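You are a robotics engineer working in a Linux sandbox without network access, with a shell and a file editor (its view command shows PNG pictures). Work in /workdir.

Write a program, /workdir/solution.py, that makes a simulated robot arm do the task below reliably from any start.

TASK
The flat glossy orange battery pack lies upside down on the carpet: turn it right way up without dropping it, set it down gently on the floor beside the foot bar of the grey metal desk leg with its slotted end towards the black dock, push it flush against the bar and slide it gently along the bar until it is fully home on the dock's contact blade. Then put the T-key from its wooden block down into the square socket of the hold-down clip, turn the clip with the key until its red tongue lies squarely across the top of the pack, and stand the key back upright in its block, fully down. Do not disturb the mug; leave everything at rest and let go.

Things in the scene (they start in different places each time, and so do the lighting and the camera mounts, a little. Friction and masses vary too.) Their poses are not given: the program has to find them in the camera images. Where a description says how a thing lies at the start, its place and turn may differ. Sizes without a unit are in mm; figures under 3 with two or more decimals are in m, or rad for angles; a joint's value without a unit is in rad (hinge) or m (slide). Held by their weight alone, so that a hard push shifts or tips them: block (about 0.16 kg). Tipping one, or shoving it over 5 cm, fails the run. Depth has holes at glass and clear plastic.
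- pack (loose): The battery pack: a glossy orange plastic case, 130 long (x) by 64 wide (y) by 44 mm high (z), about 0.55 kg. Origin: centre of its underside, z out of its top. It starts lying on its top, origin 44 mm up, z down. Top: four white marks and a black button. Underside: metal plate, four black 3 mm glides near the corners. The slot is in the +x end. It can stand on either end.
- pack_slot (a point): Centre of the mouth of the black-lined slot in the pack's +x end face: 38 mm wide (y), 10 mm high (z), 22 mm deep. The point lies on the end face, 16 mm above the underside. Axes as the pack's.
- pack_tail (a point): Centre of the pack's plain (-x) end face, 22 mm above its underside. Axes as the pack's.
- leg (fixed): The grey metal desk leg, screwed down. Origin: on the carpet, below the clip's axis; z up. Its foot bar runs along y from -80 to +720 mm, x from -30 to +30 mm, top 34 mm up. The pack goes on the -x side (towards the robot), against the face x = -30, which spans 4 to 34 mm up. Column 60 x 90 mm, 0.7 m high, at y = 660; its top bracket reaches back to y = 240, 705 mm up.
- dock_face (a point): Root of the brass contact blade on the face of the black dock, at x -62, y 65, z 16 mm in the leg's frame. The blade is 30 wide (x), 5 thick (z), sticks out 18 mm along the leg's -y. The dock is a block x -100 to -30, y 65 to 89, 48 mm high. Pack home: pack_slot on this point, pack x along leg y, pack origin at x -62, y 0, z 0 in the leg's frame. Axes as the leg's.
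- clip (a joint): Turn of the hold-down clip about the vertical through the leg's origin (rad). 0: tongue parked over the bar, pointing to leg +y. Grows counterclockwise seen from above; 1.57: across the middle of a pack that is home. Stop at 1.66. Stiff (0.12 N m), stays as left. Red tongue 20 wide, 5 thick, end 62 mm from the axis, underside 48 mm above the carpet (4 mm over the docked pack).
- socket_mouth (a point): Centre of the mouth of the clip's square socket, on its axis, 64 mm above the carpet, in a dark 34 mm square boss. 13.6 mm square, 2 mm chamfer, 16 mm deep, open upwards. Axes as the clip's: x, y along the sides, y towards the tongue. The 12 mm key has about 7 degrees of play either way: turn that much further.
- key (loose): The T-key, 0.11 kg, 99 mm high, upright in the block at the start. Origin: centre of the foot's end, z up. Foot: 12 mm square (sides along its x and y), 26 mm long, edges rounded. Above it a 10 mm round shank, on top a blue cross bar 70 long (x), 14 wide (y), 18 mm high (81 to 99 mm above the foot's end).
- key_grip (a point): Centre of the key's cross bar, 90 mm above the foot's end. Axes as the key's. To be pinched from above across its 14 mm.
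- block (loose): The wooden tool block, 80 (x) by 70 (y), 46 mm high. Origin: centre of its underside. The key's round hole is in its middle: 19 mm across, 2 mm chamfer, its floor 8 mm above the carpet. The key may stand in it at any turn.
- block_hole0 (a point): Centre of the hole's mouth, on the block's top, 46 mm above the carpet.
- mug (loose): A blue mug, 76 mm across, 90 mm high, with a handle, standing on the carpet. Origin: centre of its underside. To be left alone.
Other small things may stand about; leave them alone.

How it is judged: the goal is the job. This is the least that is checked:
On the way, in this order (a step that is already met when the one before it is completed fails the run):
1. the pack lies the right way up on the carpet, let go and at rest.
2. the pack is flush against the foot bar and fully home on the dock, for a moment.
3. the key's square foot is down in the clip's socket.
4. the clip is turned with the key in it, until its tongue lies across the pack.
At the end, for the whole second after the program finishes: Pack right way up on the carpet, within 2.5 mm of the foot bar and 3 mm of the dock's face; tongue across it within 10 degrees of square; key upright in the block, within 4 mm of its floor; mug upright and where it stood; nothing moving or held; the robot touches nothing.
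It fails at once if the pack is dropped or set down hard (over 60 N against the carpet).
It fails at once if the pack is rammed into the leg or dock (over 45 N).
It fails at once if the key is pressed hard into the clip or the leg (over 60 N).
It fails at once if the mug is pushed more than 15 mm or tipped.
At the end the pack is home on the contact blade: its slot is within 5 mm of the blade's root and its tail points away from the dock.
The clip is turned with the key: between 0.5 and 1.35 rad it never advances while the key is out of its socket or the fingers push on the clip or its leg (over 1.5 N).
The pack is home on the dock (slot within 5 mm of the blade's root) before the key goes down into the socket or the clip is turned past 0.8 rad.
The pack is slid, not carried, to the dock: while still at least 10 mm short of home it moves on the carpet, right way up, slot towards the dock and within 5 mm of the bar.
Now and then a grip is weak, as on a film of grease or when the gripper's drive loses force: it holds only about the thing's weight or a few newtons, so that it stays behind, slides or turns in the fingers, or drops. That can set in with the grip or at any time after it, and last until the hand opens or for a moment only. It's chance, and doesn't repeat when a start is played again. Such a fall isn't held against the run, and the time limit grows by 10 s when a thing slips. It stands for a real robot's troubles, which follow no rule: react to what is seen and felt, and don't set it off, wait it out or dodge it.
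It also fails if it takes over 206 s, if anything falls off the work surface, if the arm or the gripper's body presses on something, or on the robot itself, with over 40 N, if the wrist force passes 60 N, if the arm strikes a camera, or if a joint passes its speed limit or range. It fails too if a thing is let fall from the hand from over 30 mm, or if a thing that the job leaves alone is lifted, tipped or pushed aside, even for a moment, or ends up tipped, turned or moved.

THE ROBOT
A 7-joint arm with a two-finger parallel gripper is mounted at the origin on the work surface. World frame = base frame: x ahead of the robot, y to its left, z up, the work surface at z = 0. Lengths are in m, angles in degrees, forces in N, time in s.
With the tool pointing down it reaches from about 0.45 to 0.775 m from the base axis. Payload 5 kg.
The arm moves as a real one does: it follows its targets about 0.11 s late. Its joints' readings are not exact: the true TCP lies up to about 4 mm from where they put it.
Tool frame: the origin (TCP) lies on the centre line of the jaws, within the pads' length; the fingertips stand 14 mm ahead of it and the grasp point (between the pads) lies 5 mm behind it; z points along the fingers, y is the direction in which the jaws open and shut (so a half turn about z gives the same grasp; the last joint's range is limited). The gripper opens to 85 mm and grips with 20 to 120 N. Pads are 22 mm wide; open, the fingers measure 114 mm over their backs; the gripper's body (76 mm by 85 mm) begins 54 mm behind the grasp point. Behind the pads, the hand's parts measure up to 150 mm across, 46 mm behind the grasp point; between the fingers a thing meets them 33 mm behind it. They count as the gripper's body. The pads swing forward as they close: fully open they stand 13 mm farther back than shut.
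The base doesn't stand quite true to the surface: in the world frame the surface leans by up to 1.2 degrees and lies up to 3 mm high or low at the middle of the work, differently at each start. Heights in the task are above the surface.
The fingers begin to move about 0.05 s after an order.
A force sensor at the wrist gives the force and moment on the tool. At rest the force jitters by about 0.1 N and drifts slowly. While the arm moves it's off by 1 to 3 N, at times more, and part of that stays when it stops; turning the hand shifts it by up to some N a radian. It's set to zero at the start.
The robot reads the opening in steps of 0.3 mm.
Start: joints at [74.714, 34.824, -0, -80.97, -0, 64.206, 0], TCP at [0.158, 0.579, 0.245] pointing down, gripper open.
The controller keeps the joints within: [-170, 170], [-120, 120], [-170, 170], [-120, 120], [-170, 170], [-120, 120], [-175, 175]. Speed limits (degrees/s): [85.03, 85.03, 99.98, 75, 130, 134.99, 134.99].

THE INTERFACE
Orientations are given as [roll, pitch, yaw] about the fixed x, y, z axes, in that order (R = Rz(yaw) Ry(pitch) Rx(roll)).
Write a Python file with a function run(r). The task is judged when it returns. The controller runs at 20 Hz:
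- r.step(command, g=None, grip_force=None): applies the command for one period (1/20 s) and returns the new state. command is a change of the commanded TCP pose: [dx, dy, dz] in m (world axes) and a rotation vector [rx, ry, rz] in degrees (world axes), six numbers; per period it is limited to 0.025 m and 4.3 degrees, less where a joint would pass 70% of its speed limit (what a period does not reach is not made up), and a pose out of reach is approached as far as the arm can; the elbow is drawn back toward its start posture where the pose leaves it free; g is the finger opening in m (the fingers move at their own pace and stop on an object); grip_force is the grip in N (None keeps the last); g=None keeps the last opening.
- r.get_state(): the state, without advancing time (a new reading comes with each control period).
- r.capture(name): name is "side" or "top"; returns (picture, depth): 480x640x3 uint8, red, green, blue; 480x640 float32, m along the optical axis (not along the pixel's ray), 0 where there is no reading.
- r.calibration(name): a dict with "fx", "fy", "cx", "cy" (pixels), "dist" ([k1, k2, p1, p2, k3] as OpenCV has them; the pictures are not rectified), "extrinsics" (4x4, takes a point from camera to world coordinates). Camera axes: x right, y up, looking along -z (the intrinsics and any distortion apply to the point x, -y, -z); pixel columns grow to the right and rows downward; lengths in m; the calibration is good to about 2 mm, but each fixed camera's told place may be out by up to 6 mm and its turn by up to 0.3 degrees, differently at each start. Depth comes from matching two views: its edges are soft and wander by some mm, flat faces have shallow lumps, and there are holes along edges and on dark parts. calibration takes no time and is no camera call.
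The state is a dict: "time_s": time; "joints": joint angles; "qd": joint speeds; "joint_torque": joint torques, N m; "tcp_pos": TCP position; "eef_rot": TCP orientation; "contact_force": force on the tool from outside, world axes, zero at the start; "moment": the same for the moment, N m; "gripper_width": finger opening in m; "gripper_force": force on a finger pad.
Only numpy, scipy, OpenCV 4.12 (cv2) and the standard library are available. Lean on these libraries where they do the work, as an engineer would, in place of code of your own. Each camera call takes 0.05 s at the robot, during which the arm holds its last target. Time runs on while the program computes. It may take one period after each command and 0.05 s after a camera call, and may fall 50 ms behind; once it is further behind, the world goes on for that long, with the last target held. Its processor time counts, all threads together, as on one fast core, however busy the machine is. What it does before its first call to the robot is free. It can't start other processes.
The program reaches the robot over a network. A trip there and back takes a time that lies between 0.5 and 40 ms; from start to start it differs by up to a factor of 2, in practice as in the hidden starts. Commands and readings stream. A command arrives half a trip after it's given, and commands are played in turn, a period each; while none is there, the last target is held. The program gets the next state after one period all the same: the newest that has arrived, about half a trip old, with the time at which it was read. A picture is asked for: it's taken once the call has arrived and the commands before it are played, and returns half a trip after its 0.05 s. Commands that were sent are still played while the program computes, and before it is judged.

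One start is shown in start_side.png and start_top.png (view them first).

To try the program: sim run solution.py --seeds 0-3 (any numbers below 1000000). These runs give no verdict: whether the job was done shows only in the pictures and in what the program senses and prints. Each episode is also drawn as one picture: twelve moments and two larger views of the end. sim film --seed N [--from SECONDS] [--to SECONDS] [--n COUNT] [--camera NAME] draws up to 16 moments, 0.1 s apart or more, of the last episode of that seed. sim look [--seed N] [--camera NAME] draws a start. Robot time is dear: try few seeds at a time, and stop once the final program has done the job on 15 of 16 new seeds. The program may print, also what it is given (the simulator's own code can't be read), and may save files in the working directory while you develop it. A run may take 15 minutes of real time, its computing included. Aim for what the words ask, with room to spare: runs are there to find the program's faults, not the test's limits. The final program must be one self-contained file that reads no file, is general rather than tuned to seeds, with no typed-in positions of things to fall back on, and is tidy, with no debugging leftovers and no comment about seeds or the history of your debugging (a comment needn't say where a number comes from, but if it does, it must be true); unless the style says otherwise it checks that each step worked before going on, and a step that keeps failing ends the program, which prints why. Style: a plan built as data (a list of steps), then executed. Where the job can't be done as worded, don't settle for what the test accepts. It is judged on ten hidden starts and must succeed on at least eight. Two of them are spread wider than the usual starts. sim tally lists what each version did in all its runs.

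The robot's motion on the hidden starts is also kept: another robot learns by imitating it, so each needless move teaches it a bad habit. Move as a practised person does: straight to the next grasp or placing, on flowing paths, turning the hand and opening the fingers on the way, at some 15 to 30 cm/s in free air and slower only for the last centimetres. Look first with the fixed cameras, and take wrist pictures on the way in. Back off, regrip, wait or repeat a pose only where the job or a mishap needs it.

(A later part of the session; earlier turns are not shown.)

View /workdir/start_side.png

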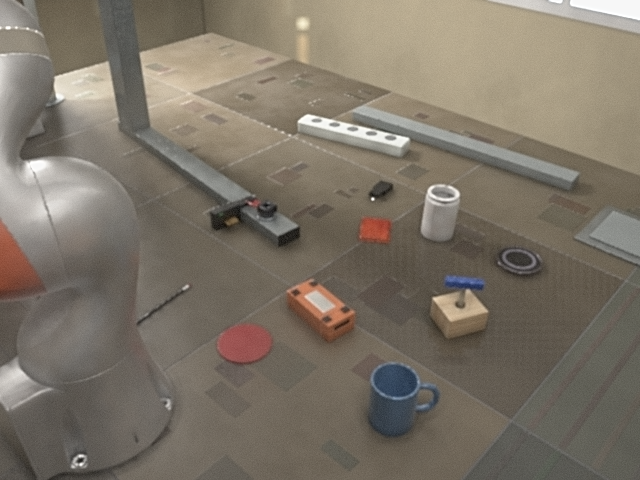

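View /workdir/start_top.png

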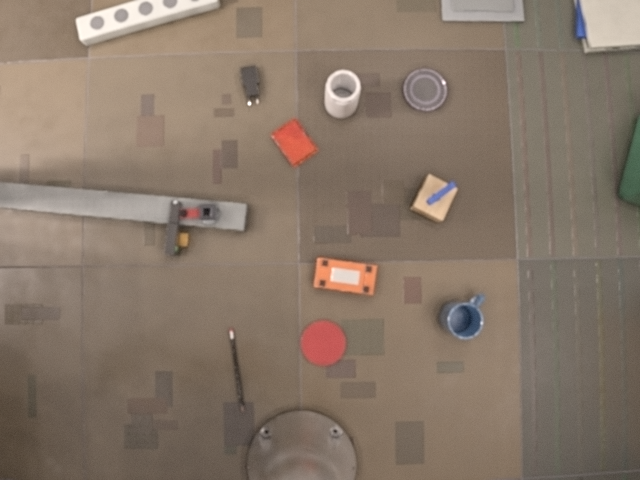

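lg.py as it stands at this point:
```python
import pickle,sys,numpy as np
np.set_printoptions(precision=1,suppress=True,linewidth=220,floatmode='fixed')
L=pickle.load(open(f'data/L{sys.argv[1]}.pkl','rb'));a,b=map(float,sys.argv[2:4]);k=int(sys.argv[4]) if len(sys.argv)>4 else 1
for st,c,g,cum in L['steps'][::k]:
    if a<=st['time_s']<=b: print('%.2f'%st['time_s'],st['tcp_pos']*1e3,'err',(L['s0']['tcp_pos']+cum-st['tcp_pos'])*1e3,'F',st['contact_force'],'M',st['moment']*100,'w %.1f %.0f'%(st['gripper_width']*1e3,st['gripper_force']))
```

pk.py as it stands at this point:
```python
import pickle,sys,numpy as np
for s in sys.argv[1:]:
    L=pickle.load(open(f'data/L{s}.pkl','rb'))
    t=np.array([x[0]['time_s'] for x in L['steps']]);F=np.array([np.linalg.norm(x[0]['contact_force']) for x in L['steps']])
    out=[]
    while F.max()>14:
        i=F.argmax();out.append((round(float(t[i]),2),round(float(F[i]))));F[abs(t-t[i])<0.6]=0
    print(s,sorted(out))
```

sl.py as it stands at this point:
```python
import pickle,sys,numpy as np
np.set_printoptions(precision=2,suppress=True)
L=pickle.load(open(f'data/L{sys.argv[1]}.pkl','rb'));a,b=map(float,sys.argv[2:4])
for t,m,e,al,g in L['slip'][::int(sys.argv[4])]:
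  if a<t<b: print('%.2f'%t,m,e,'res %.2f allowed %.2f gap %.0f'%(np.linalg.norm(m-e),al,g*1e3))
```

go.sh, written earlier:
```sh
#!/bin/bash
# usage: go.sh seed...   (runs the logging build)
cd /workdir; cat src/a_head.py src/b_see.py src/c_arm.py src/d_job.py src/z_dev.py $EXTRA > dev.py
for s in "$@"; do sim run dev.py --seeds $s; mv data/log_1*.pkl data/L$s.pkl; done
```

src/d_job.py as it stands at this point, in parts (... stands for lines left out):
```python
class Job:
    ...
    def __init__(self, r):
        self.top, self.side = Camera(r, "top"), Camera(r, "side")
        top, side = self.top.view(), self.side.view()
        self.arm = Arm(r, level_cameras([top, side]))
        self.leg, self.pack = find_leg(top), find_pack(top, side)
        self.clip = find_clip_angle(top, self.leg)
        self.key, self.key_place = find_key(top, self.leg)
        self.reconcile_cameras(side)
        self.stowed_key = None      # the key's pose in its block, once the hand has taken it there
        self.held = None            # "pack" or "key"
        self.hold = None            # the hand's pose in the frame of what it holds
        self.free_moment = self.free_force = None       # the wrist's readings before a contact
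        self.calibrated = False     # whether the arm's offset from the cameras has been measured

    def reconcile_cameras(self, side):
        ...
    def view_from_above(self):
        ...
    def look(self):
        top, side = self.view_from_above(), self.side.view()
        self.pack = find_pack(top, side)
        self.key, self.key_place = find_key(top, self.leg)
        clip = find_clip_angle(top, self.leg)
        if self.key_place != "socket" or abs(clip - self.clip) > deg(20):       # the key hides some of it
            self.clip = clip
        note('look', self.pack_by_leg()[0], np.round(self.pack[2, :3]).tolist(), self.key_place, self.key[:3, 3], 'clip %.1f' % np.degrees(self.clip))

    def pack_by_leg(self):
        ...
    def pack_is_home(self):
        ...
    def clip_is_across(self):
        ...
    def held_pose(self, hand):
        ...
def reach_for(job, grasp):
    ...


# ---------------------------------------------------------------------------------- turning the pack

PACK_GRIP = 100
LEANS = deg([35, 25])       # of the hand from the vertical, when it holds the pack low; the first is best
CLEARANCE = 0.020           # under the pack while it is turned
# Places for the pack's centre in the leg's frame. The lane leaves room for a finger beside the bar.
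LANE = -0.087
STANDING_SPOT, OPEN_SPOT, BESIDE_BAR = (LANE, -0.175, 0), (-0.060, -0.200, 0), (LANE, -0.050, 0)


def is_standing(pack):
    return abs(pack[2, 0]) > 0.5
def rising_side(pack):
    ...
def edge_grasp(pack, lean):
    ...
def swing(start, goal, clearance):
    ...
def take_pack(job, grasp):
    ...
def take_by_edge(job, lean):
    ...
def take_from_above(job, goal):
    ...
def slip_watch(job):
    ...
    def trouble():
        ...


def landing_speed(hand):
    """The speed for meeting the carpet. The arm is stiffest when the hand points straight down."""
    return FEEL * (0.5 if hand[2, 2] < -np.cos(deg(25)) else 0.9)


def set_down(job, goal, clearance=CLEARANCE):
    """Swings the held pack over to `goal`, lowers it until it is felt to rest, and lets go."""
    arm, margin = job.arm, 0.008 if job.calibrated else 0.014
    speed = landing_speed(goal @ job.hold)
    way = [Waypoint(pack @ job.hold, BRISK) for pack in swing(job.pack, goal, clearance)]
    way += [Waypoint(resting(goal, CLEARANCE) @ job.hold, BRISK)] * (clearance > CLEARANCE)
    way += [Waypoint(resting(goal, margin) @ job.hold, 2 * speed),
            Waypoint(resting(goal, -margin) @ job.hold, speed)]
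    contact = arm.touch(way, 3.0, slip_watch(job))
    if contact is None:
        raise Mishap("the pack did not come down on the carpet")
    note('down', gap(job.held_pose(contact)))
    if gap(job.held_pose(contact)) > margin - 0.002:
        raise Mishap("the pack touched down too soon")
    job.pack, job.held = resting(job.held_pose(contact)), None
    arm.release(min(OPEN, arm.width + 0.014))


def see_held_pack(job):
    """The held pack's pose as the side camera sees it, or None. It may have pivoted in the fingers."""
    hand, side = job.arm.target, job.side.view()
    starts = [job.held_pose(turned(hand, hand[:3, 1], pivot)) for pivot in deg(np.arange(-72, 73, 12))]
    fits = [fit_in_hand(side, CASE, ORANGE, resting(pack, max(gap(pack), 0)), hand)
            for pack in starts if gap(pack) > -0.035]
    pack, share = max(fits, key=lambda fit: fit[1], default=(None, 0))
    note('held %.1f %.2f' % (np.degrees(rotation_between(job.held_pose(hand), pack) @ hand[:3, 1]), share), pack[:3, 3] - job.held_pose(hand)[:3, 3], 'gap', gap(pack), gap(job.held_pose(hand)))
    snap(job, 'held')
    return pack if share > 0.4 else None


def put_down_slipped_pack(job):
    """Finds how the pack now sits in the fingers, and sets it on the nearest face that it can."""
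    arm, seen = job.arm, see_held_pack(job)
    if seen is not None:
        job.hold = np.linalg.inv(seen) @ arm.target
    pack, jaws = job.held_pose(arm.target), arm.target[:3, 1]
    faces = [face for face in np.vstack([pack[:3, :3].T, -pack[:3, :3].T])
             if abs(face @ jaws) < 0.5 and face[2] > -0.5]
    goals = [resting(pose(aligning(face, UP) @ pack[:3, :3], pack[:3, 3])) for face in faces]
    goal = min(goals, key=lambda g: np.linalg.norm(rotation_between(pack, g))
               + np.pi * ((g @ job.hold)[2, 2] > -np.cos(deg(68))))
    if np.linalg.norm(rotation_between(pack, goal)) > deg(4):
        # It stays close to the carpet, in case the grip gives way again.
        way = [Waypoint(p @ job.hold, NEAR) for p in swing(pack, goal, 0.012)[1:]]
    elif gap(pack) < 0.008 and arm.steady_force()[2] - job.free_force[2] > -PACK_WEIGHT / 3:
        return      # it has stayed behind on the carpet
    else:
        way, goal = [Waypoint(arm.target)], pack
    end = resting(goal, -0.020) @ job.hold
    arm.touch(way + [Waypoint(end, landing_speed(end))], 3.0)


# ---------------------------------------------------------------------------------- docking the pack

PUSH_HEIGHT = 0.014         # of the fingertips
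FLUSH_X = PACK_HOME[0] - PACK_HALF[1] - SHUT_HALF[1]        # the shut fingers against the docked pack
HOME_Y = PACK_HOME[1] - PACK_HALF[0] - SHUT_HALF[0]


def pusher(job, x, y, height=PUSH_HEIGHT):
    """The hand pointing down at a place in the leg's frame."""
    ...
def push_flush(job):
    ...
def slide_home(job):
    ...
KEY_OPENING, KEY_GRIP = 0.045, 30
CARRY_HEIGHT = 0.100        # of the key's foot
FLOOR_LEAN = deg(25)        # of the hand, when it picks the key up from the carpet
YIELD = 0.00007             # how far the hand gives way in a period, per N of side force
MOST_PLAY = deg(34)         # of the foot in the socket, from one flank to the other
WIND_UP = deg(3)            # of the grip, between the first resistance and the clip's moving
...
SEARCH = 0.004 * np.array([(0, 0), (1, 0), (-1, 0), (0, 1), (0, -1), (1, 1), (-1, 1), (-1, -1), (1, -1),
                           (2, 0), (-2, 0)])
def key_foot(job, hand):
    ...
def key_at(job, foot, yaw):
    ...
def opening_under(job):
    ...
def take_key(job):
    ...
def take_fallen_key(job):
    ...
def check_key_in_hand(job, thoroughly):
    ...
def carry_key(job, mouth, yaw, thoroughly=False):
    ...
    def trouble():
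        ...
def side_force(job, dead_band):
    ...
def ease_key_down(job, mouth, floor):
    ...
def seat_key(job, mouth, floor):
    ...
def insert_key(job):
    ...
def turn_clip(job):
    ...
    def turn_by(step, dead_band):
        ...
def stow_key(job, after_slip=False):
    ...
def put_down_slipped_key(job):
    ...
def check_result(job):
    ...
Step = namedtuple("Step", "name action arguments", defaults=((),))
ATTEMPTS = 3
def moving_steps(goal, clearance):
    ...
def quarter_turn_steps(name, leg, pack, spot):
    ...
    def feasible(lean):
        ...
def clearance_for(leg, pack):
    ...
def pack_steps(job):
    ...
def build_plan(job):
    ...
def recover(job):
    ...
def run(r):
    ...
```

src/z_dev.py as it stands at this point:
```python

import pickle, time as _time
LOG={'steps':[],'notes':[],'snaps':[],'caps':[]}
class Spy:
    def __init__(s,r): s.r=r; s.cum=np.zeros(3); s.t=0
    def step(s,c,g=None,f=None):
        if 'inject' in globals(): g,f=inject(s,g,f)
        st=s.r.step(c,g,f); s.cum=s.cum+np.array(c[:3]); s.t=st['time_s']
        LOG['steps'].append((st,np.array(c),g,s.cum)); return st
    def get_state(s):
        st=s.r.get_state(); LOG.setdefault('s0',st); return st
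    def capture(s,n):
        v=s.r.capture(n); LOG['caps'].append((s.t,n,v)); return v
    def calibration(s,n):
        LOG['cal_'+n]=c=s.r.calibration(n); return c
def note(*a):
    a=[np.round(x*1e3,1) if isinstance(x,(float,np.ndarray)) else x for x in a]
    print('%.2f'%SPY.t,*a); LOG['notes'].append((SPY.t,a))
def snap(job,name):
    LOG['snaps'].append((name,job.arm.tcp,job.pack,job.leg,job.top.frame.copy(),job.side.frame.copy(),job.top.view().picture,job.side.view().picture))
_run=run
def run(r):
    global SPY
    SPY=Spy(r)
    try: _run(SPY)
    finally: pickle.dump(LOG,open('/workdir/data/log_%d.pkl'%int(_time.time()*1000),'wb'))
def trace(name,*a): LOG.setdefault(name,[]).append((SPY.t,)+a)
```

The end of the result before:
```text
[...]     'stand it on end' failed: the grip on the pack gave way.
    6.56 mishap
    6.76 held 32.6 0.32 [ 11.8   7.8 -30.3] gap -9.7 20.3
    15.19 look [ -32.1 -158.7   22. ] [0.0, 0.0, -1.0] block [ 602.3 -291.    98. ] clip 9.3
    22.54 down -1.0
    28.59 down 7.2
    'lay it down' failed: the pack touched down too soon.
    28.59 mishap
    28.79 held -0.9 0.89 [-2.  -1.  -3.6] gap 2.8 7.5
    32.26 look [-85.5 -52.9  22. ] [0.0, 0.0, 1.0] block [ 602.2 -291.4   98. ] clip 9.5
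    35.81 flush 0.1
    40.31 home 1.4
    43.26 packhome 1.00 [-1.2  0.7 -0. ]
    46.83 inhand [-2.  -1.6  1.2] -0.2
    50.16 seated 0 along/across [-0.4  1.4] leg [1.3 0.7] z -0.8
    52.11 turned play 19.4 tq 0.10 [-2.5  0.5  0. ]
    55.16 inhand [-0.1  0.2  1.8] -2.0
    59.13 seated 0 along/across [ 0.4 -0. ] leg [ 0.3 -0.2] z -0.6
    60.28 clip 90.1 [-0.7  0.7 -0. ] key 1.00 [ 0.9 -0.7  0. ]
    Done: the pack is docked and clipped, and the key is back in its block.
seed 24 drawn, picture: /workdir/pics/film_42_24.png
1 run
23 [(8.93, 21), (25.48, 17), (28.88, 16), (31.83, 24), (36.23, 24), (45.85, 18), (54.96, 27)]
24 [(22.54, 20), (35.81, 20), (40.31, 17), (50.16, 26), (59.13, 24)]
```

```bash
cd /workdir && python3 lg.py 24 24.8 29.5 2 | cut -c1-130; sim tally | tail -5
```

```text
24.89 [483.9  33.4 111.5] err [ 0.4  0.6 -2.2] F [-1.1  0.5 -0.2] M [62.0  2.1  0.9] w 85.0 0
24.99 [484.1  33.9 109.3] err [ 0.3  0.4 -1.9] F [-0.5  0.5  0.1] M [75.7  1.2  0.2] w 85.0 0
25.09 [484.2  34.3 107.4] err [ 0.2  0.1 -1.0] F [-0.1  0.7 -1.1] M [87.6  2.5  0.7] w 85.0 0
25.19 [484.2  34.6 106.2] err [ 0.2 -0.2 -0.0] F [ 0.3  1.2 -1.2] M [92.0  2.5  1.2] w 85.0 0
25.29 [484.3  34.6 105.9] err [ 0.1 -0.2  0.2] F [-0.2  0.7 -0.9] M [90.6  2.5  1.7] w 85.0 0
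25.39 [484.4  34.6 106.0] err [ 0.0 -0.1  0.1] F [ 0.1  0.3 -0.5] M [88.2  2.5  0.9] w 76.1 0
25.49 [484.5  34.5 106.2] err [-0.1 -0.0 -0.0] F [-2.7 -0.2  3.6] M [ 21.6  41.9 -16.3] w 63.7 31
25.59 [484.4  34.4 106.3] err [-0.0  0.0 -0.0] F [0.1 2.5 5.7] M [35.7 30.3 -6.0] w 63.1 68
25.69 [484.4  34.5 106.4] err [-0.1 -0.1  0.2] F [-0.4  3.0  5.0] M [ 54.9  34.4 -12.0] w 62.6 107
25.79 [484.4  34.6 106.5] err [-0.0 -0.1  1.2] F [-0.3  1.6 -1.2] M [130.4  19.7  -7.0] w 62.6 108
25.89 [484.3  34.6 107.4] err [-0.0  0.0  6.0] F [ 0.2  0.3 -6.2] M [188.2   2.4   1.4] w 62.6 109
25.99 [484.2  34.8 111.9] err [0.0 1.3 9.9] F [ 0.3  0.5 -7.4] M [188.1   2.6   1.8] w 62.6 109
26.09 [484.1  36.2 119.4] err [0.0 3.6 7.9] F [-0.3  0.1 -6.0] M [174.3   3.0   2.7] w 62.6 109
26.19 [484.0  39.3 125.1] err [0.1 5.5 3.3] F [-0.8  0.0 -4.9] M [157.7   1.9   1.9] w 62.6 109
26.29 [483.9  43.9 127.2] err [0.3 6.4 0.3] F [-0.8 -0.3 -4.8] M [140.6   1.5   2.6] w 62.6 109
26.39 [483.8  49.0 126.7] err [ 0.4  6.7 -1.8] F [ 0.2  0.2 -6.1] M [117.4   1.4   1.8] w 62.6 110
26.49 [483.7  54.4 124.5] err [ 0.5  6.4 -3.2] F [-0.2  0.5 -5.1] M [92.3  0.5  0.7] w 62.6 110
26.59 [483.7  59.5 121.3] err [ 0.5  5.8 -4.1] F [-0.2  0.9 -4.2] M [68.8  1.2  0.8] w 62.6 110
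26.69 [483.8  64.3 117.6] err [ 0.5  5.5 -4.7] F [ 0.3 -0.2 -4.2] M [47.1  1.0  0.6] w 62.6 110
26.79 [483.8  68.7 113.3] err [ 0.5  5.2 -5.1] F [ 0.2  0.8 -4.3] M [42.3  9.1  1.3] w 62.6 109
26.89 [483.8  73.0 108.8] err [ 0.5  5.1 -5.3] F [ 0.3 -0.5 -4.8] M [ 7.9  1.6 -0.0] w 62.6 112
26.99 [483.9  77.1 104.0] err [ 0.5  5.1 -5.7] F [-1.1  0.5 -4.6] M [-9.0  1.3 -0.6] w 62.6 112
27.09 [483.9  81.2  99.0] err [ 0.5  5.1 -5.9] F [-0.1  0.0 -5.8] M [-26.0   1.4  -0.6] w 62.6 112
27.19 [484.0  85.5  93.7] err [ 0.5  5.2 -6.3] F [-0.6  0.2 -5.8] M [-43.0   2.2  -0.0] w 62.6 112
27.29 [484.1  89.7  88.2] err [ 0.5  5.5 -6.7] F [ 0.5 -0.1 -5.3] M [-59.1   1.8  -0.4] w 62.6 112
27.39 [484.2  94.1  82.3] err [ 0.4  5.9 -7.2] F [-0.5  0.1 -4.1] M [-75.5   0.3  -1.0] w 62.6 112
27.49 [484.2  98.9  75.9] err [ 0.5  6.5 -8.0] F [-0.5 -0.3 -5.6] M [-91.5   0.8  -1.7] w 62.6 112
27.59 [484.3 104.1  68.8] err [ 0.5  7.3 -9.1] F [-0.3  0.6 -5.2] M [-108.3    1.1   -0.7] w 62.6 112
27.69 [484.3 110.0  60.8] err [ 0.5  7.0 -9.3] F [ 0.7 -0.5 -5.3] M [-124.1    0.9   -1.0] w 62.6 112
27.79 [484.4 115.3  52.7] err [ 0.5  3.9 -5.5] F [ 0.5 -0.9 -6.4] M [-144.1    1.5   -1.2] w 62.6 112
27.89 [484.7 118.1  47.8] err [ 0.3  1.4 -2.7] F [-0.6 -1.1 -5.6] M [-150.4    0.9   -2.3] w 62.6 112
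27.99 [484.8 119.1  45.4] err [ 0.2  0.4 -2.0] F [-0.0 -0.4 -6.0] M [-149.6    1.5   -1.9] w 62.6 112
28.09 [484.8 119.4  43.6] err [ 0.1  0.2 -2.0] F [-0.0 -0.4 -5.5] M [-148.4    1.2   -1.5] w 62.6 112
28.19 [484.9 119.4  41.8] err [ 0.1  0.2 -2.0] F [ 0.2 -0.3 -5.7] M [-149.4    0.5   -1.5] w 62.6 112
28.29 [484.9 119.5  40.0] err [ 0.1  0.1 -1.9] F [ 0.1  0.2 -5.6] M [-149.2    0.7   -1.1] w 62.6 112
28.39 [484.9 119.5  38.3] err [ 0.1  0.1 -1.5] F [-0.2 -0.2 -5.6] M [-149.8    0.7   -2.1] w 62.6 112
28.49 [485.0 119.5  36.9] err [ 0.1  0.1 -1.2] F [-0.0 -0.1 -5.7] M [-149.3    0.5   -1.4] w 62.6 112
28.59 [485.0 119.5  35.9] err [0.0 0.1 0.7] F [-0.2 -2.4  1.4] M [-50.1  -0.4   4.0] w 62.6 113
28.69 [485.0 119.7  36.2] err [-0.0 -0.0  0.4] F [ 0.3  0.5 -1.6] M [-55.8  -4.2  -0.4] w 62.6 113
28.79 [485.0 119.6  36.5] err [0.1 0.0 0.1] F [ 0.1  0.4 -3.6] M [-97.2  -2.5  -0.5] w 62.6 113
29.21 [485.0 119.6  36.5] err [0.1 0.1 0.1] F [-0.5 -0.0  0.3] M [-62.9   4.6   1.7] w 64.9 0
29.31 [485.0 119.6  36.6] err [0.0 0.0 0.0] F [ 0.1 -0.4 -0.2] M [-65.9   0.8  -0.5] w 77.8 0
29.41 [485.0 119.6  36.6] err [0.0 0.0 0.0] F [ 0.0 -0.3 -0.2] M [-65.7   1.1  -0.8] w 78.6 0
version 13, dev.py: 4 runs, on seeds 19-22; peak wrist force 25 N, highest fall 0 mm, largest shift of a thing to be left alone 0 mm
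version 14, dev.py: 1 runs, on seeds 20; peak wrist force 22 N, highest fall 81 mm, largest shift of a thing to be left alone 0 mm
version 15, dev.py: 1 runs, on seeds 23; peak wrist force 23 N, highest fall 17 mm, largest shift of a thing to be left alone 0 mm
version 16, dev.py: 1 runs, on seeds 24; peak wrist force 24 N, highest fall 11 mm, largest shift of a thing to be left alone 0 mm
The program as it stands hasn't run.
```

```bash
cd /workdir && python3 - <<'E'
p='src/d_job.py';s=open(p).read()
s=s.replace('''        clip = find_clip_angle(top, self.leg)
        if self.key_place != "socket" or abs(clip - self.clip) > deg(20):       # the key hides some of it
            self.clip = clip
''','''        if self.key_place != "socket":      # there it hides the tongue, and the felt angle stands
            self.clip = find_clip_angle(top, self.leg)
''')
open(p,'w').write(s)
E
cat > src/x_c.py <<'E'

_st={'n':0}
def inject(spy,g,f):
    if _st['n']==0 and len(LOG.get('turn',[]))==18: _st['n']=1; return 0.024,f
    return g,f
E
EXTRA=src/x_c.py ./go.sh 25 | grep -v "sway\|hand top\|hand side"; python3 pk.py 25
```

```text
seed 25: ran (58.83 s, 0.16 s of it while the program computed)
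  peaks (forces smoothed over 0.04 s; joint_speed as a share of its limit): {'wrist_N': 24.43, 'joint_speed': 0.55}
  printed:
    0.00 start [562.4 190.8   0. ] [486.2  13.1  22. ] yaw -81 clip 5.3
    3.07 hand offset [ 1.2 -2.3 -1.1] 1.21
    8.60 down -0.5
    'take the pack to lay it down' failed: the fingers closed to 0 mm, not 64.
    12.05 mishap
    14.70 look [ -84.6 -229.3   22. ] [0.0, 0.0, 1.0] block [ 572.8 -315.4   98. ] clip 5.8
    22.57 down 0.8
    25.52 flush 0.2
    29.82 home -0.6
    32.52 packhome 1.00 [ 0.2 -0.5  0. ]
    33.19 weak squeeze 5.5
    36.84 inhand None
    41.28 seated 0 along/across [ 1.9 -0. ] leg [1.9 0.2] z 0.4
    'turn the clip' failed: the key turned in the fingers.
    42.28 mishap
    42.48 inhand None
    44.89 look [-62.2  -0.5  22. ] [0.0, 0.0, 1.0] socket [561.8 190.  138. ] clip 31.8
    49.18 turned play 10.9 tq 0.18 [ 0.5 -0.4  0. ]
    52.23 inhand [0.5 1.2 1.9] 0.4
    56.12 seated 0 along/across [-0.2 -0.3] leg [ 0.1 -0.4] z -0.3
    57.27 clip 95.1 [ 0.  -0.3  0. ] key 0.98 [1.6 1.3 0. ]
    Done: the pack is docked and clipped, and the key is back in its block.
seed 25 drawn, picture: /workdir/pics/film_43_25.png
1 run
25 [(18.32, 17), (22.57, 14), (25.52, 21), (29.82, 24), (41.28, 28), (56.12, 19)]
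```

```bash
cd /workdir && python3 lg.py 25 7.6 12.1 1 | cut -c1-130; python3 sl.py 25 4 9 3; sim film --seed 25 --from 8 --to 11 --n 16 --camera side; sim tally | tail -2
```

View /workdir/pics/part_3_25.png

```text
7.60 [472.3  16.3 111.4] err [ 0.0  0.1 -1.2] F [-0.2  0.3 -5.2] M [-181.1    4.1    3.1] w 62.6 114
7.65 [472.4  16.2 110.7] err [-0.0  0.1 -1.1] F [ 0.0  0.2 -5.2] M [-181.5    4.4    3.1] w 62.6 114
7.70 [472.3  16.3 110.1] err [ 0.0  0.1 -0.9] F [-0.1  0.0 -5.1] M [-181.2    4.3    2.7] w 62.6 114
7.75 [472.3  16.3 109.6] err [-0.0  0.1 -0.9] F [-0.1 -0.0 -4.8] M [-181.1    4.4    2.9] w 62.6 114
7.80 [472.3  16.3 109.1] err [ 0.0  0.1 -0.8] F [-0.2  0.3 -4.8] M [-180.6    3.8    2.8] w 62.6 114
7.85 [472.3  16.3 108.7] err [ 0.0  0.1 -0.8] F [-0.2  0.2 -4.9] M [-181.1    4.7    3.2] w 62.6 114
7.90 [472.3  16.3 108.2] err [ 0.0  0.1 -0.8] F [-0.2  0.1 -4.6] M [-180.8    4.2    3.5] w 62.6 114
7.95 [472.3  16.2 107.7] err [ 0.0  0.1 -0.8] F [-0.1  0.1 -4.7] M [-180.8    3.8    3.0] w 62.6 114
8.00 [472.3  16.2 107.3] err [ 0.0  0.1 -0.8] F [ 0.1  0.3 -4.6] M [-180.6    4.1    3.0] w 62.6 114
8.05 [472.3  16.2 106.8] err [ 0.0  0.1 -0.8] F [ 0.1  0.1 -4.6] M [-180.6    4.3    3.1] w 62.6 114
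8.10 [472.3  16.2 106.4] err [ 0.0  0.2 -0.8] F [ 0.2  0.2 -4.5] M [-181.3    4.7    3.2] w 62.6 114
8.15 [472.2  16.2 105.9] err [ 0.0  0.2 -0.8] F [ 0.0  0.1 -4.7] M [-180.6    4.2    3.6] w 62.6 114
8.20 [472.2  16.2 105.5] err [ 0.0  0.1 -0.8] F [-0.2  0.2 -4.8] M [-180.8    4.3    2.5] w 62.6 114
8.25 [472.3  16.2 105.1] err [-0.0  0.1 -0.8] F [-0.0  0.0 -4.6] M [-180.9    4.3    2.8] w 62.6 114
8.30 [472.2  16.2 104.6] err [ 0.0  0.1 -0.8] F [ 0.3  0.3 -4.7] M [-181.2    4.0    2.8] w 62.6 114
8.35 [472.2  16.2 104.2] err [ 0.0  0.1 -0.8] F [-0.2  0.3 -4.9] M [-181.2    4.5    3.2] w 62.6 114
8.40 [472.2  16.2 103.7] err [ 0.0  0.2 -0.8] F [-0.2  0.2 -4.8] M [-181.3    4.2    2.8] w 62.6 114
8.45 [472.2  16.3 103.3] err [ 0.0  0.1 -0.8] F [-0.2  0.3 -4.7] M [-181.1    4.3    3.1] w 62.6 114
8.50 [472.2  16.2 102.8] err [ 0.0  0.1 -0.8] F [-0.1  0.2 -4.8] M [-178.8    3.8    2.4] w 62.6 114
8.55 [472.1  16.2 102.4] err [ 0.1  0.1 -0.8] F [-0.3 -1.0  0.6] M [-105.6    0.1    2.8] w 62.6 114
8.60 [472.2  16.3 102.2] err [0.0 0.1 0.4] F [-0.8 -3.1  7.9] M [-19.6   5.3   9.0] w 62.6 114
8.65 [472.2  16.3 102.1] err [0.0 0.0 0.5] F [-0.7 -2.5  4.3] M [-69.1   8.8  10.5] w 62.6 114
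8.70 [472.2  16.3 102.3] err [0.0 0.1 0.3] F [ 0.0 -0.4  0.4] M [-91.6   0.3   0.8] w 66.0 0
8.75 [472.2  16.3 102.5] err [0.0 0.0 0.1] F [-0.1  0.3  0.1] M [-90.1   1.7   1.6] w 72.9 0
8.80 [472.2  16.3 102.5] err [0.1 0.0 0.1] F [-0.1  0.1  0.1] M [-90.5   1.4   1.3] w 76.3 0
8.85 [472.2  16.3 102.6] err [0.0 0.0 0.0] F [-0.0  0.2  0.0] M [-90.1   1.2   1.2] w 76.6 0
8.90 [472.2  16.3 102.6] err [0.1 0.0 0.1] F [-0.1  0.2  0.0] M [-89.8   1.3   1.2] w 76.6 0
8.95 [472.2  16.3 102.6] err [0.0 0.0 0.2] F [0.0 0.0 0.2] M [-90.7   0.6   1.4] w 80.1 0
9.00 [472.2  16.2 102.6] err [0.1 0.1 0.5] F [ 0.1 -0.1 -0.4] M [-91.4   1.5   1.5] w 84.7 0
9.05 [472.1  16.2 102.6] err [0.2 0.2 1.1] F [ 0.1 -0.5 -0.7] M [-92.6   1.2   1.2] w 85.0 0
9.10 [472.1  16.2 102.8] err [0.1 0.3 1.7] F [ 0.5 -1.1 -1.7] M [-93.2   0.9   0.3] w 85.0 0
9.15 [472.1  16.2 103.2] err [0.2 0.4 2.4] F [ 0.0 -0.8 -1.3] M [-92.1   1.5   1.8] w 85.0 0
9.20 [472.0  16.3 103.8] err [0.3 0.5 2.9] F [-0.0 -1.1 -1.0] M [-88.8   1.0   1.3] w 85.0 0
9.25 [471.9  16.5 104.7] err [0.4 0.4 3.3] F [-0.1 -0.3 -0.8] M [-84.2   1.1   1.2] w 85.0 0
9.30 [471.9  16.7 105.7] err [0.5 0.3 3.3] F [ 0.0 -0.3 -0.9] M [-77.2   1.2   1.2] w 85.0 0
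9.35 [471.9  16.9 106.9] err [0.5 0.3 3.1] F [ 0.3  0.5 -0.0] M [-70.0   0.4   1.0] w 85.0 0
9.40 [471.9  17.1 108.1] err [0.5 0.1 2.9] F [ 0.0 -0.4  0.6] M [-63.3  -0.3   1.1] w 85.0 0
9.45 [471.9  17.2 109.1] err [0.5 0.1 2.6] F [-0.1 -0.3  1.0] M [-58.8  -0.5   1.1] w 85.0 0
9.50 [472.0  17.3 110.1] err [0.5 0.1 2.4] F [-0.1  0.8  0.4] M [-54.9  -0.1   0.5] w 85.0 0
9.55 [472.0  17.4 111.1] err [0.4 0.1 2.3] F [-0.7  0.5 -1.0] M [-51.2   0.2   1.6] w 85.0 0
9.60 [472.1  17.4 111.9] err [0.4 0.2 2.2] F [-0.1  0.3 -0.2] M [-46.4  -0.2   0.6] w 85.0 0
9.65 [472.1  17.5 112.7] err [0.4 0.2 2.1] F [-0.5  0.1  0.1] M [-42.1  -0.6   1.0] w 85.0 0
9.70 [472.1  17.6 113.5] err [0.3 0.2 2.0] F [-0.5  0.0  0.5] M [-39.0  -0.8   0.7] w 85.0 0
9.75 [472.1  17.6 114.2] err [0.4 0.2 2.0] F [-0.4 -0.4 -0.4] M [-35.3  -0.9   1.2] w 85.0 0
9.80 [472.2  17.7 115.0] err [0.3 0.2 1.9] F [-0.2 -0.0 -0.1] M [-31.4  -1.2   0.4] w 85.0 0
9.85 [472.3  17.8 115.7] err [0.3 0.2 1.8] F [-0.5  0.0 -0.3] M [-27.1  -1.0   0.6] w 85.0 0
9.90 [472.2  17.9 116.3] err [0.3 0.2 1.7] F [-0.2  0.4  0.2] M [-23.6  -0.8   0.2] w 85.0 0
9.95 [472.2  18.0 117.0] err [0.3 0.1 1.5] F [-0.2 -0.2 -0.2] M [-20.3  -1.5   0.4] w 85.0 0
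10.00 [472.2  18.0 117.5] err [0.3 0.2 1.3] F [ 0.2 -0.1  0.3] M [-16.5  -1.7   0.9] w 85.0 0
10.05 [472.3  18.0 118.0] err [0.3 0.2 1.0] F [-0.4  0.1  0.4] M [-12.4  -1.3   0.3] w 85.0 0
10.10 [472.3  18.1 118.4] err [0.3 0.2 0.7] F [-0.4  0.3  0.3] M [-8.4 -2.5 -0.3] w 85.0 0
10.15 [472.3  18.2 118.6] err [0.3 0.2 0.4] F [ 0.3  0.3 -0.2] M [-4.7 -2.5  0.0] w 85.0 0
10.20 [472.3  18.3 118.8] err [0.2 0.1 0.1] F [ 0.3 -0.0 -0.6] M [-1.3 -1.7  0.5] w 85.0 0
10.25 [472.3  18.4 118.7] err [ 0.2  0.1 -0.3] F [-0.3  0.4  0.1] M [ 2.8 -2.3 -0.5] w 85.0 0
10.30 [472.3  18.4 118.6] err [ 0.3  0.1 -0.6] F [0.2 0.3 0.3] M [ 6.3 -2.2 -0.4] w 85.0 0
10.35 [472.3  18.5 118.2] err [ 0.3  0.2 -0.9] F [0.5 0.3 0.4] M [10.7 -2.9 -0.4] w 85.0 0
10.40 [472.2  18.5 117.8] err [ 0.3  0.2 -1.1] F [0.1 0.0 0.4] M [14.7 -3.2 -0.4] w 85.0 0
10.45 [472.2  18.6 117.1] err [ 0.3  0.2 -1.2] F [-0.2 -0.3  0.5] M [18.4 -3.3 -0.3] w 85.0 0
10.50 [472.2  18.7 116.5] err [ 0.3  0.2 -1.3] F [-0.1 -0.2  0.2] M [22.9 -3.1 -0.6] w 85.0 0
10.55 [472.2  18.7 115.7] err [ 0.3  0.2 -1.4] F [-0.2 -0.5  0.1] M [26.6 -3.2 -0.9] w 85.0 0
10.60 [472.2  18.8 114.9] err [ 0.3  0.2 -1.5] F [-0.3 -0.7  0.4] M [30.7 -2.9 -0.4] w 85.0 0
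10.65 [472.2  18.9 114.1] err [ 0.3  0.2 -1.6] F [-0.4 -0.7  0.8] M [35.8 -4.1 -0.3] w 85.0 0
10.70 [472.1  18.9 113.3] err [ 0.3  0.3 -1.7] F [-0.7 -0.4  1.4] M [40.4 -3.6 -0.1] w 85.0 0
10.75 [472.1  19.0 112.3] err [ 0.3  0.3 -1.8] F [-0.0 -0.7  1.5] M [45.4 -3.6 -0.8] w 85.0 0
10.80 [472.0  19.0 111.3] err [ 0.4  0.4 -2.0] F [-0.6  0.2  1.9] M [50.0 -4.0 -0.4] w 85.0 0
10.85 [472.0  19.1 110.2] err [ 0.4  0.4 -2.1] F [ 0.2 -0.7  2.2] M [54.7 -4.5 -0.2] w 85.0 0
10.90 [472.0  19.2 109.0] err [ 0.3  0.5 -2.1] F [-0.1 -0.3  1.4] M [61.8 -4.6 -1.0] w 85.0 0
10.95 [472.1  19.3 107.9] err [ 0.3  0.5 -2.0] F [1.0 0.1 0.7] M [68.0 -5.2 -0.9] w 85.0 0
11.00 [472.0  19.4 106.8] err [ 0.3  0.4 -1.9] F [-0.3 -0.1  0.5] M [74.3 -5.2 -0.9] w 85.0 0
11.05 [472.1  19.6 105.7] err [ 0.3  0.3 -1.6] F [ 0.1  0.1 -0.5] M [80.6 -5.4 -0.8] w 85.0 0
11.10 [472.1  19.8 104.7] err [ 0.2  0.2 -1.2] F [-0.7  0.2 -0.8] M [86.2 -5.1 -1.2] w 85.0 0
11.15 [472.1  20.0 103.8] err [ 0.2  0.0 -0.7] F [ 0.3  0.8 -0.7] M [91.4 -5.7 -0.9] w 85.0 0
11.20 [472.2  20.2 103.3] err [ 0.2 -0.1 -0.2] F [ 0.3  0.7 -1.2] M [93.5 -5.6 -1.6] w 85.0 0
11.25 [472.1  20.2 102.9] err [ 0.2 -0.2  0.1] F [ 0.4  0.6 -0.8] M [95.3 -4.8 -0.8] w 85.0 0
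11.30 [472.2  20.2 102.8] err [ 0.1 -0.2  0.1] F [-0.3  0.6 -0.4] M [94.2 -4.9 -1.2] w 85.0 0
11.35 [472.3  20.2 102.8] err [ 0.1 -0.2  0.2] F [-0.1  0.5 -0.2] M [92.7 -5.2 -1.4] w 85.0 0
11.40 [472.2  20.1 102.8] err [ 0.1 -0.1  0.2] F [-0.1  0.0  0.2] M [92.1 -5.5 -0.8] w 81.5 0
11.45 [472.3  20.1 102.8] err [ 0.0 -0.0  0.1] F [-0.1 -0.1  0.4] M [92.2 -6.0 -1.4] w 74.9 0
11.50 [472.3  20.0 102.9] err [0.0 0.0 0.0] F [-0.1  0.0  0.4] M [92.4 -5.3 -1.1] w 68.3 0
11.55 [472.3  20.0 102.9] err [0.1 0.0 0.1] F [-0.1  0.1  0.3] M [92.6 -5.6 -1.4] w 61.1 0
11.60 [472.3  20.0 102.9] err [0.0 0.0 0.0] F [-0.1  0.0  0.3] M [92.3 -5.1 -0.2] w 53.7 0
11.65 [472.3  20.0 102.9] err [0.1 0.1 0.0] F [-0.0  0.1  0.4] M [92.0 -4.7 -1.2] w 45.9 0
11.70 [472.3  20.1 102.9] err [ 0.0 -0.0  0.0] F [-0.2 -0.0  0.4] M [92.3 -5.9 -1.6] w 38.2 0
11.75 [472.3  20.0 102.9] err [0.1 0.1 0.0] F [-0.1  0.0  0.4] M [92.4 -5.0 -1.2] w 30.4 0
11.80 [472.3  20.1 102.9] err [ 0.0 -0.0  0.0] F [-0.0  0.0  0.2] M [92.0 -5.2 -0.9] w 22.4 0
11.85 [472.3  20.0 102.9] err [0.0 0.0 0.0] F [-0.1  0.0  0.3] M [92.8 -5.7 -1.7] w 14.3 0
11.90 [472.3  20.0 102.9] err [0.1 0.0 0.0] F [-0.1  0.0  0.3] M [92.0 -4.9 -1.2] w 6.9 0
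11.95 [472.3  20.0 102.9] err [ 0.1 -0.0  0.0] F [-0.0  0.0  0.4] M [92.3 -5.2 -1.4] w 0.6 0
12.00 [472.3  20.0 102.9] err [0.0 0.0 0.0] F [-0.0  0.0  0.3] M [91.9 -4.9 -0.6] w 0.0 0
12.05 [472.2  20.0 102.9] err [0.1 0.0 0.0] F [-0.1  0.1  0.3] M [92.4 -5.0 -1.4] w 0.0 0
12.10 [472.3  20.0 102.9] err [ 0.0 -0.0  0.0] F [-0.1 -0.0  0.3] M [92.2 -5.2 -1.6] w 0.0 0
4.70 [-0.14 -0.08 -0.11] [ 0.73  0.12 -0.  ] res 0.90 allowed 0.41 gap 0
4.85 [ 0.43  0.05 -0.01] [ 0.73  0.12 -0.  ] res 0.31 allowed 0.41 gap 2
5.00 [0.46 0.06 0.02] [ 0.72  0.12 -0.  ] res 0.27 allowed 0.41 gap 10
5.15 [0.33 0.06 0.02] [ 0.64  0.11 -0.  ] res 0.31 allowed 0.40 gap 17
5.30 [0.23 0.06 0.02] [ 0.52  0.09 -0.  ] res 0.30 allowed 0.39 gap 19
5.45 [0.16 0.06 0.02] [ 0.42  0.08 -0.  ] res 0.26 allowed 0.37 gap 19
5.60 [0.1  0.06 0.01] [ 0.32  0.07 -0.  ] res 0.22 allowed 0.36 gap 19
5.75 [0.04 0.03 0.01] [ 0.23  0.06 -0.  ] res 0.19 allowed 0.34 gap 19
5.90 [-0.03  0.04  0.02] [ 0.13  0.05 -0.  ] res 0.16 allowed 0.33 gap 19
6.05 [-0.09  0.03  0.01] [ 0.04  0.05 -0.  ] res 0.13 allowed 0.32 gap 19
6.20 [-0.2   0.03  0.02] [-0.07  0.04  0.  ] res 0.13 allowed 0.34 gap 19
6.35 [-0.32  0.02  0.01] [-0.18  0.03  0.  ] res 0.14 allowed 0.40 gap 19
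6.50 [-0.44  0.02  0.02] [-0.3   0.03  0.  ] res 0.14 allowed 0.47 gap 19
6.65 [-0.59  0.02  0.02] [-0.44  0.02  0.  ] res 0.15 allowed 0.54 gap 18
6.80 [-0.74  0.01  0.02] [-0.59  0.02  0.  ] res 0.15 allowed 0.63 gap 18
6.95 [-0.93  0.02  0.03] [-0.71  0.02  0.  ] res 0.22 allowed 0.70 gap 18
7.10 [-0.97  0.03  0.02] [-0.76  0.03  0.  ] res 0.21 allowed 0.73 gap 17
7.25 [-0.94  0.02  0.02] [-0.76  0.03  0.  ] res 0.18 allowed 0.73 gap 14
7.40 [-0.94  0.02  0.02] [-0.76  0.03  0.  ] res 0.18 allowed 0.73 gap 12
7.55 [-0.95  0.02  0.02] [-0.76  0.03  0.  ] res 0.19 allowed 0.73 gap 9
7.70 [-0.95  0.02  0.02] [-0.76  0.03  0.  ] res 0.19 allowed 0.73 gap 7
7.85 [-0.95  0.03  0.02] [-0.76  0.03  0.  ] res 0.19 allowed 0.73 gap 6
8.00 [-0.94  0.02  0.02] [-0.76  0.03  0.  ] res 0.18 allowed 0.73 gap 4
8.15 [-0.94  0.02  0.03] [-0.76  0.03  0.  ] res 0.18 allowed 0.73 gap 3
8.30 [-0.95  0.02  0.02] [-0.76  0.03  0.  ] res 0.19 allowed 0.73 gap 2
8.45 [-0.94  0.02  0.02] [-0.76  0.03  0.  ] res 0.19 allowed 0.73 gap 0
picture: /workdir/pics/part_3_25.png
version 17, dev.py: 1 runs, on seeds 25; peak wrist force 24 N, highest fall 20 mm, largest shift of a thing to be left alone 0 mm
The program as it stands hasn't run.
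```

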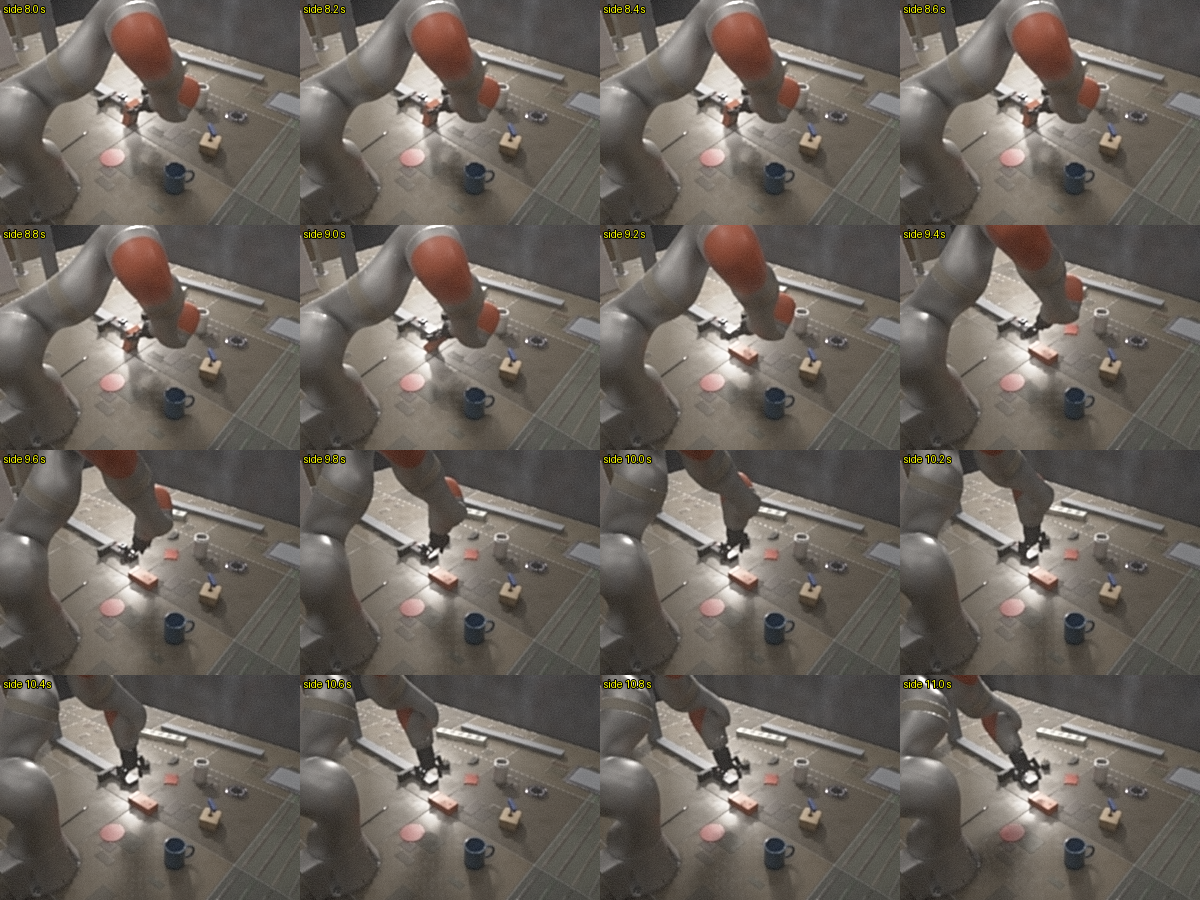

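```bash
cd /workdir && python3 - <<'E'
p='src/d_job.py';s=open(p).read()
a=s.index('def see_held_pack');b=s.index('# ---------------------------------------------------------------------------------- docking')
s=s[:a]+'''def put_down_slipped_pack(job):
    """Finds how the pack now sits in the fingers, and sets it on the nearest face that it can."""
    arm = job.arm
    for attempt in range(3):
        seen = see_held_pack(job, 72)
        if seen is not None:
            job.hold = np.linalg.inv(seen) @ arm.target
        pack, jaws = job.held_pose(arm.target), arm.target[:3, 1]
        faces = [face for face in np.vstack([pack[:3, :3].T, -pack[:3, :3].T])
                 if abs(face @ jaws) < 0.5 and face[2] > -0.5]
        goals = [resting(pose(aligning(face, UP) @ pack[:3, :3], pack[:3, 3])) for face in faces]
        goal = min(goals, key=lambda g: np.linalg.norm(rotation_between(pack, g))
                   + np.pi * ((g @ job.hold)[2, 2] > -np.cos(deg(68))))
        carried = gap(pack) > 0.008 or job.free_force[2] - arm.steady_force()[2] > PACK_WEIGHT / 3
        if np.linalg.norm(rotation_between(pack, goal)) > MOST_TILT:
            # It stays close to the carpet, in case the grip gives way again.
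            way = [Waypoint(p @ job.hold, NEAR) for p in swing(pack, goal, 0.012)[1:]]
        elif carried and attempt == 0:
            way, goal = [Waypoint(arm.target)], pack
        else:
            return
        end = resting(goal, -0.020) @ job.hold
        arm.touch(way + [Waypoint(end, landing_speed(end))], 3.0)


'''+s[b:]
s=s.replace('''def set_down(job''','''def see_held_pack(job, most_pivot):
    """The pose of a pack that may have pivoted by so many degrees in the fingers, or None if unclear."""
    hand, side = job.arm.target, job.side.view()
    pivots = deg(np.arange(-most_pivot, most_pivot + 1, 12))
    starts = [job.held_pose(turned(hand, hand[:3, 1], pivot)) for pivot in pivots]
    fits = [fit_in_hand(side, CASE, ORANGE, resting(pack, max(gap(pack), 0)), hand)
            for pack in starts if gap(pack) > -0.035]
    pack, share = max(fits, key=lambda fit: fit[1], default=(None, 0))
    note('held', ['%.1f %.2f' % (np.degrees(rotation_between(job.held_pose(hand), p) @ hand[:3, 1]), s) for p, s in fits if s > share - 0.15], pack[:3, 3] - job.held_pose(hand)[:3, 3], 'gap', gap(pack), gap(job.held_pose(hand)))
    snap(job, 'held', side)
    return pack if share > 0.4 else None


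def set_down(job''')
s=s.replace('''    job.pack, job.held = resting(job.held_pose(contact)), None
''','''    seen = see_held_pack(job, 24)
    if seen is not None and np.linalg.norm(rotation_between(goal, seen)) > MOST_TILT:
        raise Mishap("the pack has come down tilted")
    job.pack, job.held = resting(job.held_pose(contact)), None
''')
s=s.replace('''# Places for the pack's centre''','''MOST_TILT = deg(5)          # of the pack, when it is let go
# Places for the pack's centre''')
open(p,'w').write(s)
p='src/z_dev.py';s=open(p).read()
s=s.replace("def snap(job,name):\n","def snap(job,name,side=None):\n    if side is not None: LOG.setdefault('held',[]).append((job.arm.target,job.hold,job.side.frame.copy(),side.picture)); return\n")
open(p,'w').write(s)
E
./go.sh 25 26 27 28 | grep -v "sway\|hand top\|hand side"; python3 pk.py 25 26 27 28
```

```text
seed 25: ran (49.48 s, 0.22 s of it while the program computed)
  peaks (forces smoothed over 0.04 s; joint_speed as a share of its limit): {'wrist_N': 16.76, 'joint_speed': 0.59}
  printed:
    0.00 start [562.4 190.8   0. ] [486.2  13.1  22. ] yaw -81 clip 5.3
    3.08 hand offset [ 1.2 -2.3 -1.1] 1.21
    8.37 down 1.9
    8.37 held ['0.5 0.41', '0.0 0.42', '0.3 0.42', '0.1 0.42', '-1.6 0.32'] [-0.3  0.3 -3.6] gap -1.5 2.2
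    14.43 down 7.6
    'lay it down' failed: the pack touched down too soon.
    14.43 mishap
    14.62 held ['1.1 0.65', '1.5 0.67', '1.5 0.67', '2.4 0.61'] [-1.6  1.4 -2.9] gap 3.4 8.0
    17.94 look [-85.  -51.9  22. ] [0.0, 0.0, 1.0] block [ 572.9 -315.4   98. ] clip 5.9
    21.42 flush 0.1
    25.72 home -0.6
    28.42 packhome 1.00 [ 0.4 -0.4  0. ]
    31.98 inhand None
    37.67 seated 1 along/across [4. 0.] leg [3.9 0.4] z -2.0
    39.62 turned play 16.8 tq 0.13 [-3.5  2.1  0. ]
    42.67 inhand [0.4 1.  2.7] 0.2
    46.77 seated 0 along/across [-0. -0.] leg [ 0.  -0.1] z -2.9
    47.92 clip 89.1 [-0.1 -0.1  0. ] key 1.00 [-1.  -0.5  0. ]
    Done: the pack is docked and clipped, and the key is back in its block.
seed 25 drawn, picture: /workdir/pics/film_44_25.png
1 run
seed 26: ran (58.31 s, 0.47 s of it while the program computed)
  peaks (forces smoothed over 0.04 s; joint_speed as a share of its limit): {'wrist_N': 23.13, 'joint_speed': 0.58}
  printed:
    0.00 start [577.3 201.5   0. ] [ 621.4 -114.5   22. ] yaw -102 clip 3.7
    3.85 hand offset [ 3.4 -2.1 -0.3] 1.64
    'stand it on end' failed: the grip on the pack gave way.
    5.88 mishap
    6.08 held ['6.7 0.83', '6.9 0.82'] [ -2.3   4.3 -14.1] gap -0.9 20.2
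    8.09 held ['0.4 0.83', '0.4 0.83'] [-0.1  0.3 -3. ] gap 0.0 3.5
    11.79 look [  17.2 -302.8   22. ] [0.0, 0.0, -1.0] block [ 613.1 -294.3   98. ] clip 3.8
    19.18 down 0.3
    19.18 held ['-0.4 0.71', '-0.4 0.70', '-0.4 0.71'] [-0.6  0.  -0.9] gap -0.4 0.7
    25.85 down 1.0
    25.85 held ['0.9 0.90', '1.0 0.90', '1.0 0.90'] [-4.1 -0.5  1.9] gap 2.2 1.3
    29.52 flush -0.1
    33.92 home 1.0
    36.92 packhome 1.00 [-0.5  1.2 -0. ]
    40.43 inhand [-1.5 -1.3 -0.1] 0.1
    46.58 seated 2 along/across [-4.1  0.5] leg [0.2 4.1] z -1.7
    48.63 turned play 19.9 tq 0.13 [-4.  -3.9  0. ]
    51.63 inhand [0.2 0.1 1.4] -1.3
    55.58 seated 0 along/across [0.4 0.1] leg [ 0.3 -0.1] z -0.6
    56.73 clip 91.4 [-0.2  0.8 -0. ] key 1.00 [1.8 0.5 0. ]
    Done: the pack is docked and clipped, and the key is back in its block.
seed 26 drawn, picture: /workdir/pics/film_45_26.png
1 run
seed 27: ran (44.07 s, 0.14 s of it while the program computed)
  peaks (forces smoothed over 0.04 s; joint_speed as a share of its limit): {'wrist_N': 20.78, 'joint_speed': 0.58}
  printed:
    0.00 start [590.3 206.2   0. ] [577.5  12.   22. ] yaw -108 clip 9.5
    3.42 hand offset [ 0.5 -0.5  3.5] 1.26
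    8.68 down 0.2
    8.68 held ['-0.3 0.78', '-0.4 0.77', '-0.3 0.77', '-0.3 0.79'] [ 1.8 -1.5 -1.3] gap -0.9 0.5
    15.10 down 4.1
    15.10 held ['0.8 0.82', '0.8 0.82', '0.9 0.82'] [-1.  -2.9 -1.3] gap 2.1 4.4
    18.88 flush -0.0
    23.12 home -0.9
    26.18 packhome 1.00 [-0.8 -0.7 -0. ]
    29.71 inhand [ 0.1  0.1 -1. ] -0.3
    32.43 seated 0 along/across [-0.1  0.2] leg [0.2 0.1] z 1.0
    34.38 turned play 19.4 tq 0.11 [-0.3 -0.2  0. ]
    37.33 inhand [ 0.3 -0.1  0. ] -0.6
    41.31 seated 0 along/across [0.3 0.2] leg [ 0.3 -0.1] z -0.5
    42.46 clip 91.2 [-0.5 -1.  -0. ] key 1.00 [ 0.7 -0.9  0. ]
    Done: the pack is docked and clipped, and the key is back in its block.
seed 27 drawn, picture: /workdir/pics/film_46_27.png
1 run
seed 28: ran (45.54 s, 0.12 s of it while the program computed)
  peaks (forces smoothed over 0.04 s; joint_speed as a share of its limit): {'wrist_N': 25.63, 'joint_speed': 0.58}
  printed:
    0.00 start [595.9 243.4   0. ] [459.5  55.4  22. ] yaw -68 clip 1.2
    2.90 hand offset [ 1.8 -5.4  4.3] 0.53
    8.70 down -0.8
    8.70 held ['-0.2 0.76', '-0.3 0.76', '-0.3 0.76', '-0.2 0.76', '-0.0 0.77'] [ 0.4 -0.4 -0.1] gap -0.6 -0.5
    15.47 down 1.5
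    15.47 held ['0.7 0.80', '0.6 0.80', '0.7 0.80'] [-2.2 -2.8  1.1] gap 2.1 1.8
    19.45 flush 1.1
    23.65 home -1.3
    26.50 packhome 0.93 [-0.5 -0.8  0. ]
    30.23 inhand [-0.7  0.5 -0.7] -0.9
    33.51 seated 0 along/across [ 1.5 -0.4] leg [ 1.5 -0.3] z -0.7
    35.61 turned play 19.3 tq 0.11 [-0.5  1.8  0. ]
    38.81 inhand [-0.9 -1.9  0.4] -0.2
    42.78 seated 0 along/across [ 0.1 -0.3] leg [ 0.4 -0.1] z -0.5
    43.93 clip 92.1 [-0.1 -1.   0. ] key 1.00 [ 0.6 -2.1  0. ]
    Done: the pack is docked and clipped, and the key is back in its block.
seed 28 drawn, picture: /workdir/pics/film_47_28.png
1 run
25 [(8.37, 19), (14.43, 15), (21.42, 18), (25.72, 17)]
26 [(25.85, 20), (29.52, 20), (33.92, 18), (42.13, 19), (43.68, 26), (46.58, 20), (55.58, 25)]
27 [(8.68, 22), (15.1, 17), (18.88, 21), (23.12, 17), (32.43, 20), (41.31, 23)]
28 [(4.4, 15), (15.47, 28), (19.45, 20), (23.65, 16), (33.51, 25), (42.78, 28)]
```

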